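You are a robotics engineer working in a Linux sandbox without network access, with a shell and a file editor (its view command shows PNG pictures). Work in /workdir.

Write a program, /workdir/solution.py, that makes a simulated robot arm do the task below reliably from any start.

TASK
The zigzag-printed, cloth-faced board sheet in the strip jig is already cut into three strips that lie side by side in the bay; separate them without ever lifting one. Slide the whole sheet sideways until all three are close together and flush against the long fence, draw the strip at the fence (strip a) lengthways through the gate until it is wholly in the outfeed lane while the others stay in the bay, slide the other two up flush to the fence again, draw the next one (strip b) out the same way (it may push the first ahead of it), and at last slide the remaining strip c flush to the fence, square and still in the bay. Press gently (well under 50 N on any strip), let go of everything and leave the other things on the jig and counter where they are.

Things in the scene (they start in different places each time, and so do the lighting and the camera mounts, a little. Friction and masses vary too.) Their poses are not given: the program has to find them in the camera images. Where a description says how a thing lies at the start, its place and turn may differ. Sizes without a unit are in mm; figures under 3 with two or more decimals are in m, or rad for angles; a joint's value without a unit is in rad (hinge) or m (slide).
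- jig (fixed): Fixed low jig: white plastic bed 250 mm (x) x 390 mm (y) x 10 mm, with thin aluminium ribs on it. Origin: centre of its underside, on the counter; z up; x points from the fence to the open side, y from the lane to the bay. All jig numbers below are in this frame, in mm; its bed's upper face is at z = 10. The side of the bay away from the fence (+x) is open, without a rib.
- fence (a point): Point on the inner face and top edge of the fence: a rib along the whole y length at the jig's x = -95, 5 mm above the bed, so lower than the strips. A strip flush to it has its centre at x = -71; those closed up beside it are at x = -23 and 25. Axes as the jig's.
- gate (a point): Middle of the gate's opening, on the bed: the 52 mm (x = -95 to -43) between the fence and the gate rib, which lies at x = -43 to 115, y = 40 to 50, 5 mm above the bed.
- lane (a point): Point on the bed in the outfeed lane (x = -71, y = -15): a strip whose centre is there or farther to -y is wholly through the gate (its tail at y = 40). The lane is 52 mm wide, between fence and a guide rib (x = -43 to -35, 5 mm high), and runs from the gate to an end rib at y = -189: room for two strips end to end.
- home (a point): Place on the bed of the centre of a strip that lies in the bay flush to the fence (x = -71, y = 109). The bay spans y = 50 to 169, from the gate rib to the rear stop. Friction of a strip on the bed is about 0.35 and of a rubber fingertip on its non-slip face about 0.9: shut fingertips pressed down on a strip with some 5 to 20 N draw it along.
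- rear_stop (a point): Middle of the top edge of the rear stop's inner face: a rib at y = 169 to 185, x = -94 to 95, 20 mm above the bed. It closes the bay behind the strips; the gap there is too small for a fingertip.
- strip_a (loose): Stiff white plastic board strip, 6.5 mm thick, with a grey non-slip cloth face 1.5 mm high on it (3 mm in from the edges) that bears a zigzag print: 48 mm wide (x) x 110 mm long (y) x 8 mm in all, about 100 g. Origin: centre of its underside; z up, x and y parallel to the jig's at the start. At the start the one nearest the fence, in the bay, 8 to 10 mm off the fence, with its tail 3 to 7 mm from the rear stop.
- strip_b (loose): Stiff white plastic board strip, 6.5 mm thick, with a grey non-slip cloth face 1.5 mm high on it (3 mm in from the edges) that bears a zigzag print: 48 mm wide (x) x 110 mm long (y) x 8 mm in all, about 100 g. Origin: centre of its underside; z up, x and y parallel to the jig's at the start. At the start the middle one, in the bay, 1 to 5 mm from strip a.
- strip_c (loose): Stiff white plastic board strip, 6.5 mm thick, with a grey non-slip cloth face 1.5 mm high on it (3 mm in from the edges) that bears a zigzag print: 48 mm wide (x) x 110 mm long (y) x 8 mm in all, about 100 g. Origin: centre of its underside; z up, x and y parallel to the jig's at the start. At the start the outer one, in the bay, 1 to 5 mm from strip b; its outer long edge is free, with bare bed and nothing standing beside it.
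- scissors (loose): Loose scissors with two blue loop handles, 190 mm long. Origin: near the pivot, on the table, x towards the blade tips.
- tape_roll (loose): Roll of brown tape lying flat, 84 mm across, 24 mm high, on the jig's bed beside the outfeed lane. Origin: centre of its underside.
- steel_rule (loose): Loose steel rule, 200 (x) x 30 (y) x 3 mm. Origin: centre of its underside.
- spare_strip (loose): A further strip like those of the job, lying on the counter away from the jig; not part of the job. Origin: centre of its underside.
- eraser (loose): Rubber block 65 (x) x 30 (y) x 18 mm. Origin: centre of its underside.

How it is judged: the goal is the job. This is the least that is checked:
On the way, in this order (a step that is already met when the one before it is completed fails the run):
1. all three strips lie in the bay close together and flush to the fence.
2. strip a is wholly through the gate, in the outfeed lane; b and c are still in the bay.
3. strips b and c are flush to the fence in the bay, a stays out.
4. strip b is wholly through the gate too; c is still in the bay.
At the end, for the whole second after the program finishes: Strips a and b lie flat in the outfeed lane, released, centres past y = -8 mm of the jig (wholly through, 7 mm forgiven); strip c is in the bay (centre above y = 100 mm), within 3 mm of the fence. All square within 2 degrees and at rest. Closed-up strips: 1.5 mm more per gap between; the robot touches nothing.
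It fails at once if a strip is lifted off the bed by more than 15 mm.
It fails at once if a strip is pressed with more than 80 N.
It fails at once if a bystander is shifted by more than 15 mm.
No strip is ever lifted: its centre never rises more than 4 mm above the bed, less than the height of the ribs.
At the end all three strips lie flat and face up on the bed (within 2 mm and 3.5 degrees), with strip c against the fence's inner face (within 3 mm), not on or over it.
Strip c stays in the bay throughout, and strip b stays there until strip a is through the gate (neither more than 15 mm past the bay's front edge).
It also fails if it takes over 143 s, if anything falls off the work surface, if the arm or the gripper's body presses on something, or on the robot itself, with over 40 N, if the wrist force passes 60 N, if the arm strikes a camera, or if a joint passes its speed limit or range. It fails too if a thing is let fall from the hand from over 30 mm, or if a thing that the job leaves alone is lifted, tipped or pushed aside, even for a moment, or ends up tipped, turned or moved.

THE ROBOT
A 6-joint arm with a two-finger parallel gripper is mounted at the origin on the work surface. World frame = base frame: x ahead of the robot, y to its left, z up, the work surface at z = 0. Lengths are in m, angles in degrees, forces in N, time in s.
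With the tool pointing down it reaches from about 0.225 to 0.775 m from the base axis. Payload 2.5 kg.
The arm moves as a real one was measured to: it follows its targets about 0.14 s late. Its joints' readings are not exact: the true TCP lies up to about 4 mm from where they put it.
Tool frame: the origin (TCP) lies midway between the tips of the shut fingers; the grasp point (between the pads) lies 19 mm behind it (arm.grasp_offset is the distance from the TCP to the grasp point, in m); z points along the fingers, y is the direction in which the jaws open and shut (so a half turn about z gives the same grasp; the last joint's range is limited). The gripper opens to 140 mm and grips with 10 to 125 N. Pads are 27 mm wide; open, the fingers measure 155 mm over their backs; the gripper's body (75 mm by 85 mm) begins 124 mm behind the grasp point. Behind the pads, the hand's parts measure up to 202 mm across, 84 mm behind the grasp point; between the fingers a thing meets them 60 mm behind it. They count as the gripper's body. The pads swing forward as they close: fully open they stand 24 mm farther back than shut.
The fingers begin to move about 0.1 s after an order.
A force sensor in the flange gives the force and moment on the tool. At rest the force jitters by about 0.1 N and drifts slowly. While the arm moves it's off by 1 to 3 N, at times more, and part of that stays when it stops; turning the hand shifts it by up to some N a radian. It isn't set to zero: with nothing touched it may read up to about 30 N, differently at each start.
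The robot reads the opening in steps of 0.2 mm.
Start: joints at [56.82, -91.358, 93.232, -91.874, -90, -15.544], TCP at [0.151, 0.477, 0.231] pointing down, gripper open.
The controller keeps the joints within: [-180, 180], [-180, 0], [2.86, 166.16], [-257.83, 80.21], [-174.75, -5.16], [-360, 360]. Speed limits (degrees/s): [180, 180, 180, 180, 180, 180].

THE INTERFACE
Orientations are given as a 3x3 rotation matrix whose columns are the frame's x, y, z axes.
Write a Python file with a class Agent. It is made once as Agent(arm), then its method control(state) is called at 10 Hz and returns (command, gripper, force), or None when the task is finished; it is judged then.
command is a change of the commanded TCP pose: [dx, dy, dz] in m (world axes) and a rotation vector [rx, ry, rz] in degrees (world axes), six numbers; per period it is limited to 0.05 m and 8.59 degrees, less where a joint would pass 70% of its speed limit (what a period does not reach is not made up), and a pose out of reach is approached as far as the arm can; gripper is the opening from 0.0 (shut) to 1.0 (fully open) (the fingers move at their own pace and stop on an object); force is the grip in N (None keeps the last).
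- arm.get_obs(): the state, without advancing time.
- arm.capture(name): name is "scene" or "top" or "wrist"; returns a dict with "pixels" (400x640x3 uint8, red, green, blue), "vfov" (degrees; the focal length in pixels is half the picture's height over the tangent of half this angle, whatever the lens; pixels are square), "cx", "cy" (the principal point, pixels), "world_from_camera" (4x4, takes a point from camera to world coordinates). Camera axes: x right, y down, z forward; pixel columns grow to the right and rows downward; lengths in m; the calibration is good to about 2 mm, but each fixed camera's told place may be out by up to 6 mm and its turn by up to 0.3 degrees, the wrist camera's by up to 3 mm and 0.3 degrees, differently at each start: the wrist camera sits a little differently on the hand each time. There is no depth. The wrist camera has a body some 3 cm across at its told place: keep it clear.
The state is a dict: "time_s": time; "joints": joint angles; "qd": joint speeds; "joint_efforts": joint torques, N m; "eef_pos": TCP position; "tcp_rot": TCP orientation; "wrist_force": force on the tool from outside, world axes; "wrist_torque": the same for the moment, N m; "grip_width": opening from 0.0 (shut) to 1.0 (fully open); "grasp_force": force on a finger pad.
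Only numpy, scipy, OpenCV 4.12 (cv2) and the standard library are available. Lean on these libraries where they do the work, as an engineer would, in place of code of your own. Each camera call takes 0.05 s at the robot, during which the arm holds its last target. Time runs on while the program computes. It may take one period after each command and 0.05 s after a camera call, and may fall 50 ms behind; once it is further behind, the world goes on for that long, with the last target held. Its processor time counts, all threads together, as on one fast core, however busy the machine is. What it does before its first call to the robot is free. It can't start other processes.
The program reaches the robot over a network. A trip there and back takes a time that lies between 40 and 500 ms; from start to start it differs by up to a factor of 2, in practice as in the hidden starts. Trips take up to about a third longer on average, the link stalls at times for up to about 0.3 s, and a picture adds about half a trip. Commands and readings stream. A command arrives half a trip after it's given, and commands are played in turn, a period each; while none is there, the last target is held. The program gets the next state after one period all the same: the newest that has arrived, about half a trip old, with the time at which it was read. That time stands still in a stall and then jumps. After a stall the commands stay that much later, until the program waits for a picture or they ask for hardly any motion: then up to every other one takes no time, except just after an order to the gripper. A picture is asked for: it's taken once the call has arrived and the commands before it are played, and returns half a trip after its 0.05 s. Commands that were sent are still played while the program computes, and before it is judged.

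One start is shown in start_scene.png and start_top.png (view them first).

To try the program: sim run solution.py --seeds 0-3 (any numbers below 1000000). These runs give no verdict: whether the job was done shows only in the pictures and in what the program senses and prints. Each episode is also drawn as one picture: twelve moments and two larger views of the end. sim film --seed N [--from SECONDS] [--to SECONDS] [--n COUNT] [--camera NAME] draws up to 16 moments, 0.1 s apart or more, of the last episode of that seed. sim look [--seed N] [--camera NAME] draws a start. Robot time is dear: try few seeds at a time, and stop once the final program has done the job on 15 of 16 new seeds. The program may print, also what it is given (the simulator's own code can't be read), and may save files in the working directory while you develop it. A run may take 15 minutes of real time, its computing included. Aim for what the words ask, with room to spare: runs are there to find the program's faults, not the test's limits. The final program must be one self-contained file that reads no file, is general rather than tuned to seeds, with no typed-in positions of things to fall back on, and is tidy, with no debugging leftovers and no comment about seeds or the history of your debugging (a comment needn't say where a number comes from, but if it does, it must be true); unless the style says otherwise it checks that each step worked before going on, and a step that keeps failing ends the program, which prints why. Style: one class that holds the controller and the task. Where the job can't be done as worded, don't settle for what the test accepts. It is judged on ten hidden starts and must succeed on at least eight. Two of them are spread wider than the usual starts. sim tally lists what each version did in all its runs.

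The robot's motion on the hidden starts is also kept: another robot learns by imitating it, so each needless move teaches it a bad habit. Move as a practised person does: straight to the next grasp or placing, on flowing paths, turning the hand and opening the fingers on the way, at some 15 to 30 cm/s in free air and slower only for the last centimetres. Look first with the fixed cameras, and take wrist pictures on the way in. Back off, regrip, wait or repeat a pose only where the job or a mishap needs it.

View /workdir/start_scene.png

View /workdir/start_top.png

```bash
cd /workdir; ls -la; sim --help; sim run --help; sim look --help; sim film --help; nproc; python3 -V
```

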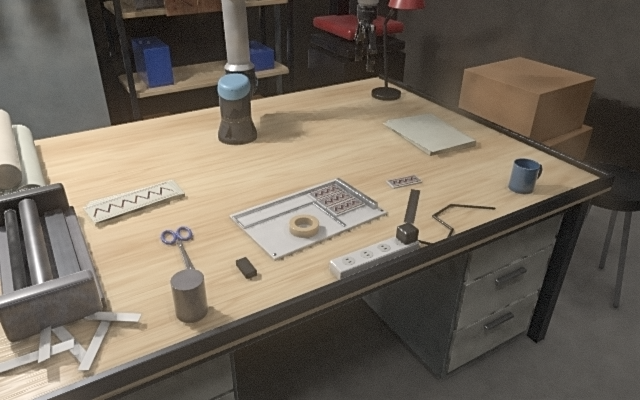

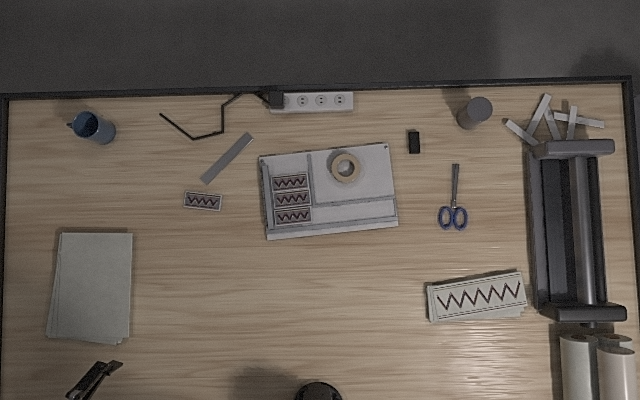

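```text
total 740
drwxr-xr-x  3 agent agent   4096 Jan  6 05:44 .
drwxr-xr-x 23 root  root    4096 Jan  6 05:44 ..
drwxr-xr-x  2 agent agent   4096 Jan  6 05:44 pics
-rw-r--r--  1 agent agent 378175 Jan  1  1970 start_scene.png
-rw-r--r--  1 agent agent 363172 Jan  1  1970 start_top.png
usage: sim [-h] {run,look,film,tally} ...

positional arguments:
  {run,look,film,tally}

options:
  -h, --help            show this help message and exit
usage: sim run [-h] [--seeds SEEDS] [--film] program

positional arguments:
  program

options:
  -h, --help     show this help message and exit
  --seeds SEEDS
  --film
usage: sim look [-h] [--seed SEED] [--camera CAMERA]

options:
  -h, --help       show this help message and exit
  --seed SEED
  --camera CAMERA
usage: sim film [-h] [--seed SEED] [--from START] [--to STOP] [--n N]
                [--camera CAMERA]

options:
  -h, --help       show this help message and exit
  --seed SEED
  --from START
  --to STOP
  --n N
  --camera CAMERA
4
Python 3.13.15
```

```bash
cd /workdir; for s in 0 1 2 3 4 5; do sim look --seed $s --camera top; done; sim look --seed 0 --camera wrist; ls pics; sim tally; python3 -c "import matplotlib; print(1)"; pip list 2>/dev/null
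```

```text
picture: /workdir/pics/look_1.png
picture: /workdir/pics/look_2.png
picture: /workdir/pics/look_3.png
picture: /workdir/pics/look_4.png
picture: /workdir/pics/look_5.png
picture: /workdir/pics/look_6.png
picture: /workdir/pics/look_7.png
look_1.png
look_2.png
look_3.png
look_4.png
look_5.png
look_6.png
look_7.png
no runs yet
Traceback (most recent call last):
  File "<string>", line 1, in <module>
    import matplotlib; print(1)
    ^^^^^^^^^^^^^^^^^
ModuleNotFoundError: No module named 'matplotlib'
```

```bash
cd /workdir; python3 -c "
import cv2,numpy as np
im=[cv2.imread(f'pics/look_{i}.png') for i in range(1,8)]
print([i.shape for i in im])
cv2.imwrite('m.png',np.vstack([np.hstack(im[0:2]),np.hstack(im[2:4]),np.hstack(im[4:6])]))
"
```

View /workdir/m.png

View /workdir/pics/look_7.png

```text
[(400, 640, 3), (400, 640, 3), (400, 640, 3), (400, 640, 3), (400, 640, 3), (400, 640, 3), (400, 640, 3)]
```

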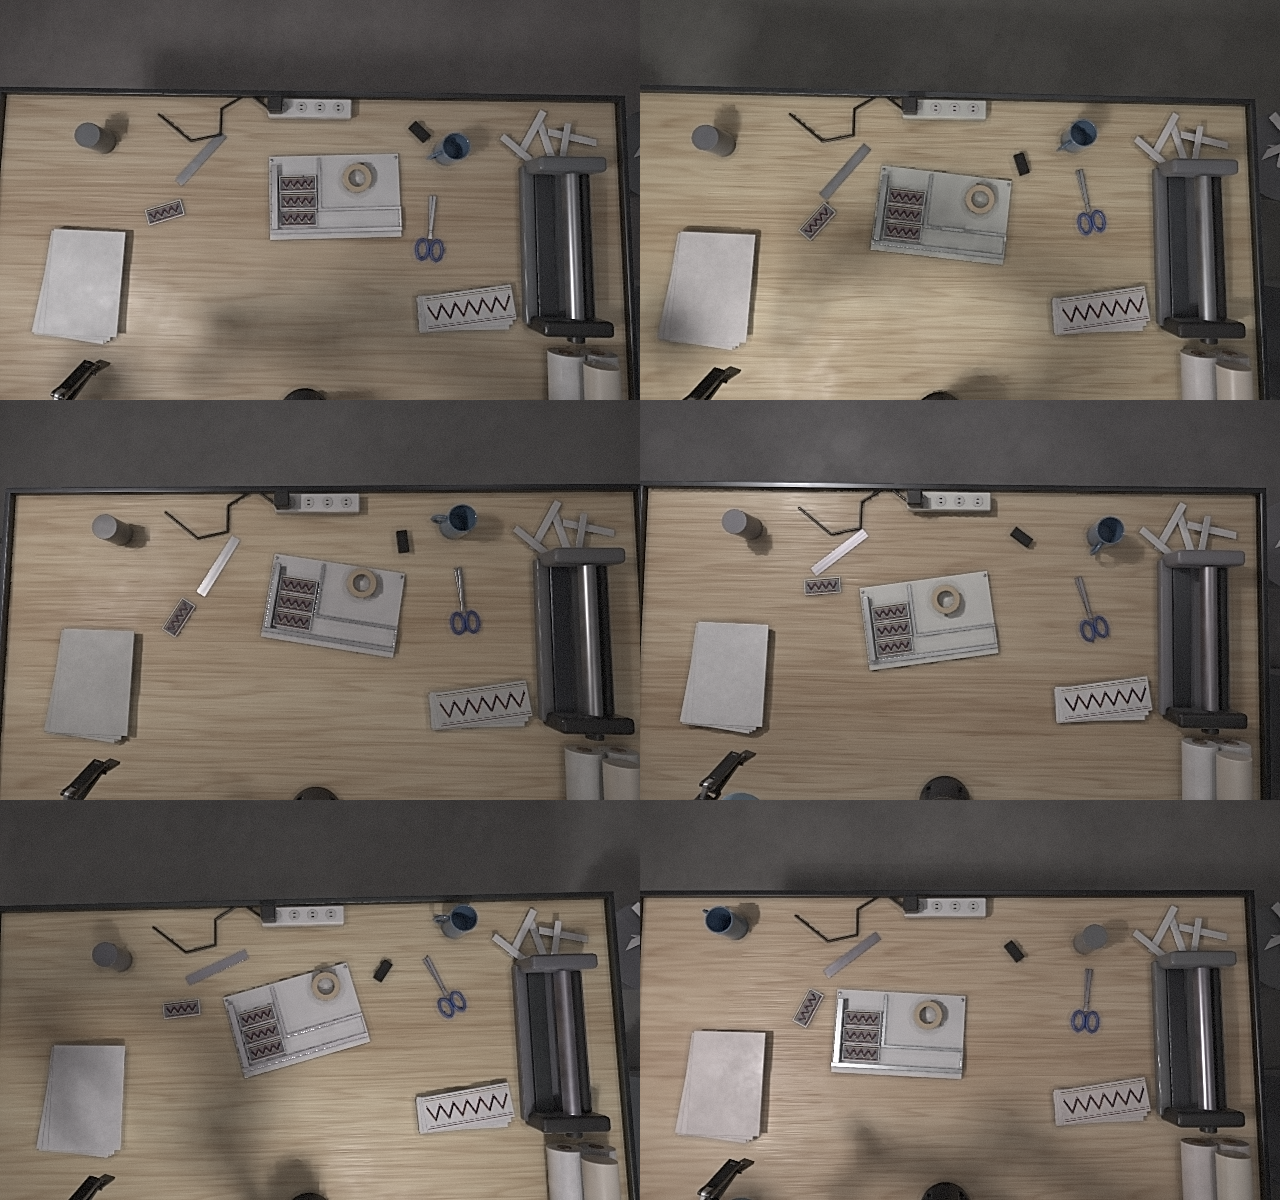

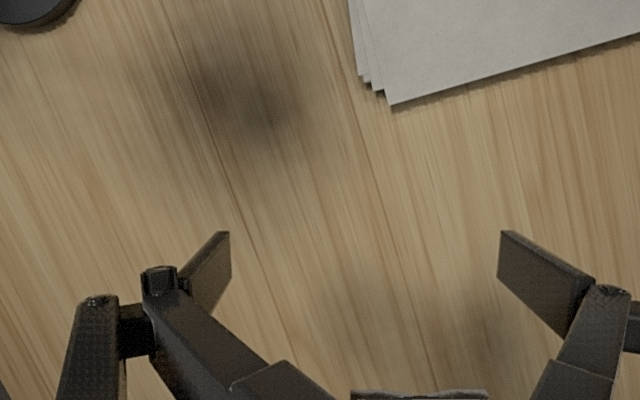

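```bash
cd /workdir; mkdir -p dev; cat > dev/probe0.py <<'E'
import numpy as np, pickle, time
class Agent:
    def __init__(s,arm):
        s.arm=arm
    def control(s,st):
        d={'st':st}
        print(st, s.arm.grasp_offset, dir(s.arm))
        for n in('top','scene','wrist'):
            d[n]=s.arm.capture(n)
            print(n,{k:v for k,v in d[n].items() if k!='pixels'}, s.arm.get_obs()['time_s'])
        pickle.dump(d,open('/workdir/dev/p0_%d.pkl'%(time.time()*1000%1e8),'wb'))
        return None
E
sim run dev/probe0.py --seeds 0-1; ls dev
```

```text
seed 0: ran (2.92 s)
  peaks (forces smoothed over 0.04 s; joint_speed as a share of its limit): {'wrist_N': 0.02, 'joint_speed': 0.0}
  printed:
    {'time_s': 0.0, 'joints': array([ 56.81839108, -91.35880798,  93.23444262, -91.8730949 ,
           -90.00021046, -15.54824109]), 'qd': array([ 0.0167256 , -0.00167945, -0.02971675, -0.02478324, -0.01755755,
           -0.03074538]), 'joint_efforts': array([ 4.86200910e-03, -2.26891677e+01, -2.36983439e+01, -2.63654867e+00,
            7.34555445e-03,  2.76190582e-03]), 'eef_pos': array([0.151481  , 0.47648788, 0.23117984]), 'tcp_rot': array([[ 3.02924957e-01,  9.53014412e-01, -2.11855634e-05],
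           [ 9.53014412e-01, -3.02924957e-01, -3.91091944e-05],
           [-4.36892618e-05, -8.34299621e-06, -9.99999999e-01]]), 'wrist_force': array([  4.94115472,   9.01553803, -15.07031928]), 'wrist_torque': array([ 0.22711177, -0.29372029, -0.10002294]), 'grasp_force': 0.0, 'grip_width': 0.9996857142857142} 0.0188 ['IKError', '__class__', '__delattr__', '__dict__', '__dir__', '__doc__', '__eq__', '__format__', '__ge__', '__getattribute__', '__getstate__', '__gt__', '__hash__', '__init__', '__init_subclass__', '__le__', '__lt__', '__module__', '__ne__', '__new__', '__reduce__', '__reduce_ex__', '__repr__', '__setattr__', '__sizeof__', '__str__', '__subclasshook__', '__weakref__', 'capture', 'get_obs', 'grasp_offset']
    top {'vfov': 53.08030197693819, 'cx': 317.71600889721674, 'cy': 197.31912356710302, 'world_from_camera': array([[ 1.10997838e-02, -9.96698796e-01,  8.04257755e-02,
             5.31479406e-01],
           [-9.99938086e-01, -1.10005723e-02,  1.67656893e-03,
            -3.10257578e-02],
           [-7.86304676e-04, -8.04394056e-02, -9.96759190e-01,
             1.20219841e+00],
           [ 0.00000000e+00,  0.00000000e+00,  0.00000000e+00,
             1.00000000e+00]])} 0.4
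    scene {'vfov': 43.2261105888138, 'cx': 316.4805207478614, 'cy': 195.38390158644637, 'world_from_camera': array([[ 0.50849126,  0.45693448, -0.72982705,  1.69987178],
           [ 0.86104551, -0.26382014,  0.43474081, -0.67844224],
           [ 0.006105  , -0.8494762 , -0.52759162,  0.8307189 ],
           [ 0.        ,  0.        ,  0.        ,  1.        ]])} 0.9167
    wrist {'vfov': 53.27359093051069, 'cx': 325.7765271151431, 'cy': 201.01607999902188, 'world_from_camera': array([[ 9.52923791e-01, -2.96574117e-01, -6.30875703e-02,
             1.54291660e-01],
           [-3.03209856e-01, -9.32191566e-01, -1.97693365e-01,
             5.49875011e-01],
           [-1.78965636e-04,  2.07515484e-01, -9.78231717e-01,
             4.55593817e-01],
           [ 0.00000000e+00,  0.00000000e+00,  0.00000000e+00,
             1.00000000e+00]])} 1.4333
seed 1: ran (2.75 s)
  peaks (forces smoothed over 0.04 s; joint_speed as a share of its limit): {'wrist_N': 0.02, 'joint_speed': 0.0}
  printed:
    {'time_s': 0.0, 'joints': array([ 56.82045373, -91.35743288,  93.23237997, -91.87515755,
           -89.99952291, -15.54342825]), 'qd': array([-0.00904694,  0.0164884 , -0.02421991, -0.01082324,  0.05415938,
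            0.00177365]), 'joint_efforts': array([ 6.32854918e-03, -2.26980358e+01, -2.36949968e+01, -2.63554434e+00,
            1.48187163e-02,  6.35452794e-03]), 'eef_pos': array([0.15147509, 0.47651807, 0.23118958]), 'tcp_rot': array([[ 3.02970701e-01,  9.52999871e-01, -4.95897736e-06],
           [ 9.52999871e-01, -3.02970701e-01,  7.63128381e-06],
           [ 5.77018764e-06, -7.03796019e-06, -1.00000000e+00]]), 'wrist_force': array([ 1.2095748 , -8.93797954, -3.89534562]), 'wrist_torque': array([-0.08847672,  0.03802991, -0.09624555]), 'grasp_force': 0.0, 'grip_width': 0.9996857142857142} 0.0188 ['IKError', '__class__', '__delattr__', '__dict__', '__dir__', '__doc__', '__eq__', '__format__', '__ge__', '__getattribute__', '__getstate__', '__gt__', '__hash__', '__init__', '__init_subclass__', '__le__', '__lt__', '__module__', '__ne__', '__new__', '__reduce__', '__reduce_ex__', '__repr__', '__setattr__', '__sizeof__', '__str__', '__subclasshook__', '__weakref__', 'capture', 'get_obs', 'grasp_offset']
    top {'vfov': 53.08030197693819, 'cx': 317.71600889721674, 'cy': 197.31912356710302, 'world_from_camera': array([[ 0.01430335, -0.99641145,  0.0834244 ,  0.53083896],
           [-0.99958052, -0.01635028, -0.02390496, -0.01034978],
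           [ 0.02518319, -0.08304748, -0.99622734,  1.18408612],
           [ 0.        ,  0.        ,  0.        ,  1.        ]])} 0.3333
    scene {'vfov': 43.2261105888138, 'cx': 316.4805207478614, 'cy': 195.38390158644637, 'world_from_camera': array([[ 0.52007679,  0.46172791, -0.7185593 ,  1.68402262],
           [ 0.8539679 , -0.29694878,  0.4272707 , -0.65769417],
           [-0.0160925 , -0.83584015, -0.54873698,  0.83115695],
           [ 0.        ,  0.        ,  0.        ,  1.        ]])} 0.825
    wrist {'vfov': 53.27359093051069, 'cx': 325.7765271151431, 'cy': 201.01607999902188, 'world_from_camera': array([[ 9.52923765e-01, -2.96574183e-01, -6.30876551e-02,
             1.54292969e-01],
           [-3.03209937e-01, -9.32191513e-01, -1.97693491e-01,
             5.49874433e-01],
           [-1.78991020e-04,  2.07515630e-01, -9.78231686e-01,
             4.55594276e-01],
           [ 0.00000000e+00,  0.00000000e+00,  0.00000000e+00,
             1.00000000e+00]])} 1.3083
2 run
p0_14323245.pkl
p0_14323477.pkl
probe0.py
```

```bash
cd /workdir; python3 -c "
import cv2,numpy as np
im=[cv2.resize(cv2.imread(f'pics/look_{i}.png')[135:285,205:425],None,fx=3,fy=3,interpolation=cv2.INTER_CUBIC) for i in range(1,7)]
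cv2.imwrite('m.png',np.vstack([np.hstack(im[0:2]),np.hstack(im[2:4]),np.hstack(im[4:6])]))
"
```

View /workdir/m.png

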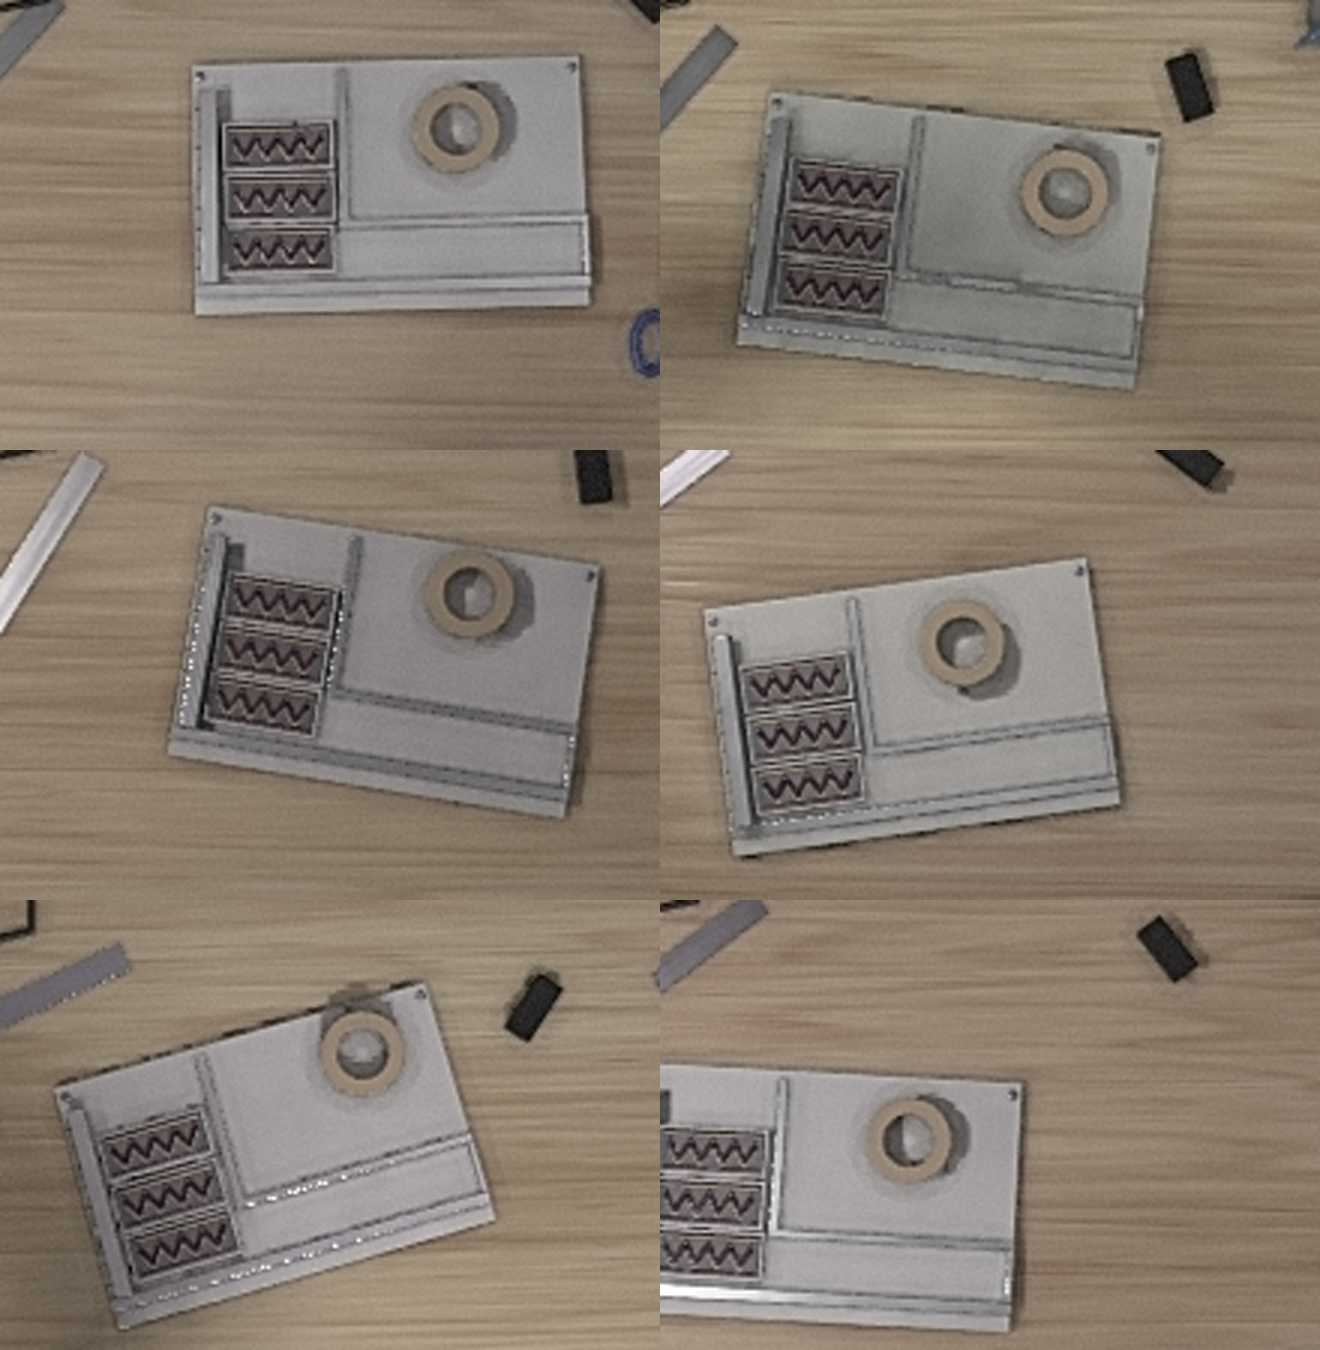

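```bash
cd /workdir; cat > dev/coarse.py <<'E'
import numpy as np, cv2
from scipy.spatial.transform import Rotation as Rot
def rz(a):
    c,s=np.cos(a),np.sin(a); return np.array([[c,-s,0],[s,c,0],[0,0,1.]])
def project(shot,P):
    T=shot['world_from_camera']; q=(P-T[:3,3])@T[:3,:3]
    f=shot['pixels'].shape[0]/2/np.tan(np.radians(shot['vfov'])/2)
    return q[...,:2]/q[...,2:]*f+[shot['cx'],shot['cy']]
def sample(shot,img,P):
    uv=project(shot,P).astype(np.float32)
    return cv2.remap(img,uv[...,0],uv[...,1],cv2.INTER_LINEAR,borderMode=cv2.BORDER_REPLICATE)
def coarse(shot):
    rgb=cv2.GaussianBlur(shot['pixels'].astype(np.float32),(0,0),1.0)
    warm=(rgb[...,0]-rgb[...,2])/(rgb.sum(2)+1)
    grey=rgb.mean(2)
    step=.006
    xs=np.arange(0.05,1.05,step); ys=np.arange(-.75,.75,step)
    G=np.stack([*np.meshgrid(xs,ys,indexing='ij'),np.full((len(xs),len(ys)),.01)],-1)
    W=sample(shot,warm,G)
    n=45; u=np.arange(-n,n+1)*step; U=np.stack(np.meshgrid(u,u,indexing='ij'),-1)
    best=(-1e9,)
    for a in np.radians(np.arange(-90,90,3)):
        L=np.abs(U@rz(a)[:2,:2]); d=np.maximum(L[...,0]-.125,L[...,1]-.195)
        ins=(d<0)&(d>-.03); out=(d>0)&(d<.03)
        K=(out/out.sum()-ins/ins.sum()).astype(np.float32)
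        r=cv2.filter2D(W,-1,K,borderType=cv2.BORDER_REPLICATE)
        i=np.unravel_index(r.argmax(),r.shape)
        if r[i]>best[0]: best=(r[i],G[i][:2],a)
    sc,c,a=best
    B=np.stack([*np.meshgrid(np.linspace(-.07,.05,20),np.linspace(.065,.155,20)),np.full((20,20),.018)],-1)
    g=[sample(shot,grey,B@rz(t).T+[*c,0]).mean() for t in(a,a+np.pi)]
    if g[1]<g[0]: a+=np.pi
    return c,a,sc,g
if __name__=='__main__':
    import pickle,glob,time
    for f in sorted(glob.glob('dev/p0*.pkl')):
        s=pickle.load(open(f,'rb'))['top']; t=time.time(); print(coarse(s),time.time()-t)
    for i in range(1,7):
        s['pixels']=cv2.imread(f'pics/look_{i}.png')[...,::-1]; c,a,sc,g=coarse(s); print(c,np.degrees(a),sc,g)
E
python3 dev/coarse.py
cat > dev/probe1_body.py <<'E'
import pickle,time
class Agent:
    def __init__(s,arm):
        s.arm=arm; s.log=[]; s.shots=[]; s.g=s.run(); s.tag=''
    def control(s,st):
        s.st=st
        if not s.log: s.p=st['eef_pos'].copy(); s.R=st['tcp_rot'].copy()
        s.log.append((s.tag,s.p.copy(),st))
        try: p,R=next(s.g)
        except StopIteration:
            pickle.dump((s.log,s.shots,s.c,s.a),open('/workdir/dev/p1.pkl','wb')); return None
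        d=np.r_[p-s.p,Rot.from_matrix(R@s.R.T).as_rotvec(degrees=True)]; s.p=p; s.R=R
        return d,0.0,125
    def shot(s,n):
        x=s.arm.capture(n); x['st']=s.arm.get_obs(); x['name']=n; x['cmd']=s.p.copy(); s.shots.append(x); return x
    def move(s,p,T,R=None):
        p0=s.p.copy(); R0=s.R; w=Rot.from_matrix((R0 if R is None else R)@R0.T).as_rotvec(); n=int(T*10)
        for i in range(1,n+1):
            u=i/n; u=u*u*(3-2*u); yield p0+(p-p0)*u, Rot.from_rotvec(w*u).as_matrix()@R0
    def hold(s,n):
        for i in range(n): yield s.p,s.R
    def press(s):
        s.tag='pre'; yield from s.hold(8); f0=s.st['wrist_force'][2]; s.tag='down'
        while s.st['wrist_force'][2]-f0<7 and s.p[2]>0.008: yield s.p-[0,0,.0002],s.R
        s.tag='held'; yield from s.hold(12)
    def run(s):
        s.c,s.a,_,_=coarse(s.shot('top')); J=rz(s.a); W=lambda x,y,z:J@[x,y,z]+[*s.c,0]
        R=J@np.array([[0,1,0],[1,0,0],[0,0,-1.]])
        yield from s.move(W(.04,.05,.13),3,R); yield from s.hold(3); s.shot('wrist')
        yield from s.move(W(.04,.109,.06),1); yield from s.hold(3); s.shot('wrist')
        yield from s.move(W(.04,.109,.025),1); s.shot('wrist')
        yield from s.press(); s.shot('wrist')
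        s.tag='slide'; yield from s.move(s.p+J@[-.025,0,0],2); s.tag='held'; yield from s.hold(10); s.shot('wrist')
        s.tag='up'; yield from s.move(s.p+[0,0,.01],1); s.shot('wrist')
        yield from s.move(W(-.071,.109,s.p[2]-.005),1); s.shot('wrist')
        yield from s.press()
        s.tag='draw'; yield from s.move(s.p+J@[-.001,-.135,0],2.5); s.tag='held'; yield from s.hold(10); s.shot('wrist')
        s.tag='up'; yield from s.move(s.p+[0,0,.02],1); s.shot('wrist')
        yield from s.move(W(.025,.109,.03),1.5); s.shot('wrist'); s.shot('top'); s.shot('scene')
E
(sed '/^if __name__/,$d' dev/coarse.py; cat dev/probe1_body.py) > dev/probe1.py
```

```text
(array([0.578, 0.006]), np.float64(-0.10471975511965978), np.float32(0.07111515), [np.float32(72.28537), np.float32(119.035545)]) 0.29415345191955566
(array([ 0.632, -0.078]), np.float64(0.05235987755982989), np.float32(0.07246234), [np.float32(86.6425), np.float32(135.45374)]) 0.28078365325927734
[ 0.632 -0.078] 3.0000000000000004 0.07247264 [np.float32(86.59595), np.float32(135.54211)]
[0.578 0.018] -6.000000000000001 0.070684716 [np.float32(72.137474), np.float32(118.28146)]
[ 0.608 -0.078] -9.0 0.06968056 [np.float32(78.101845), np.float32(120.43325)]
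[0.56 0.06] 9.0 0.07290109 [np.float32(91.762596), np.float32(137.8012)]
[0.56  0.036] 18.0 0.07113241 [np.float32(78.12228), np.float32(146.3534)]
[0.518 0.144] -3.0000000000000004 0.07433951 [np.float32(101.06838), np.float32(143.8005)]
```

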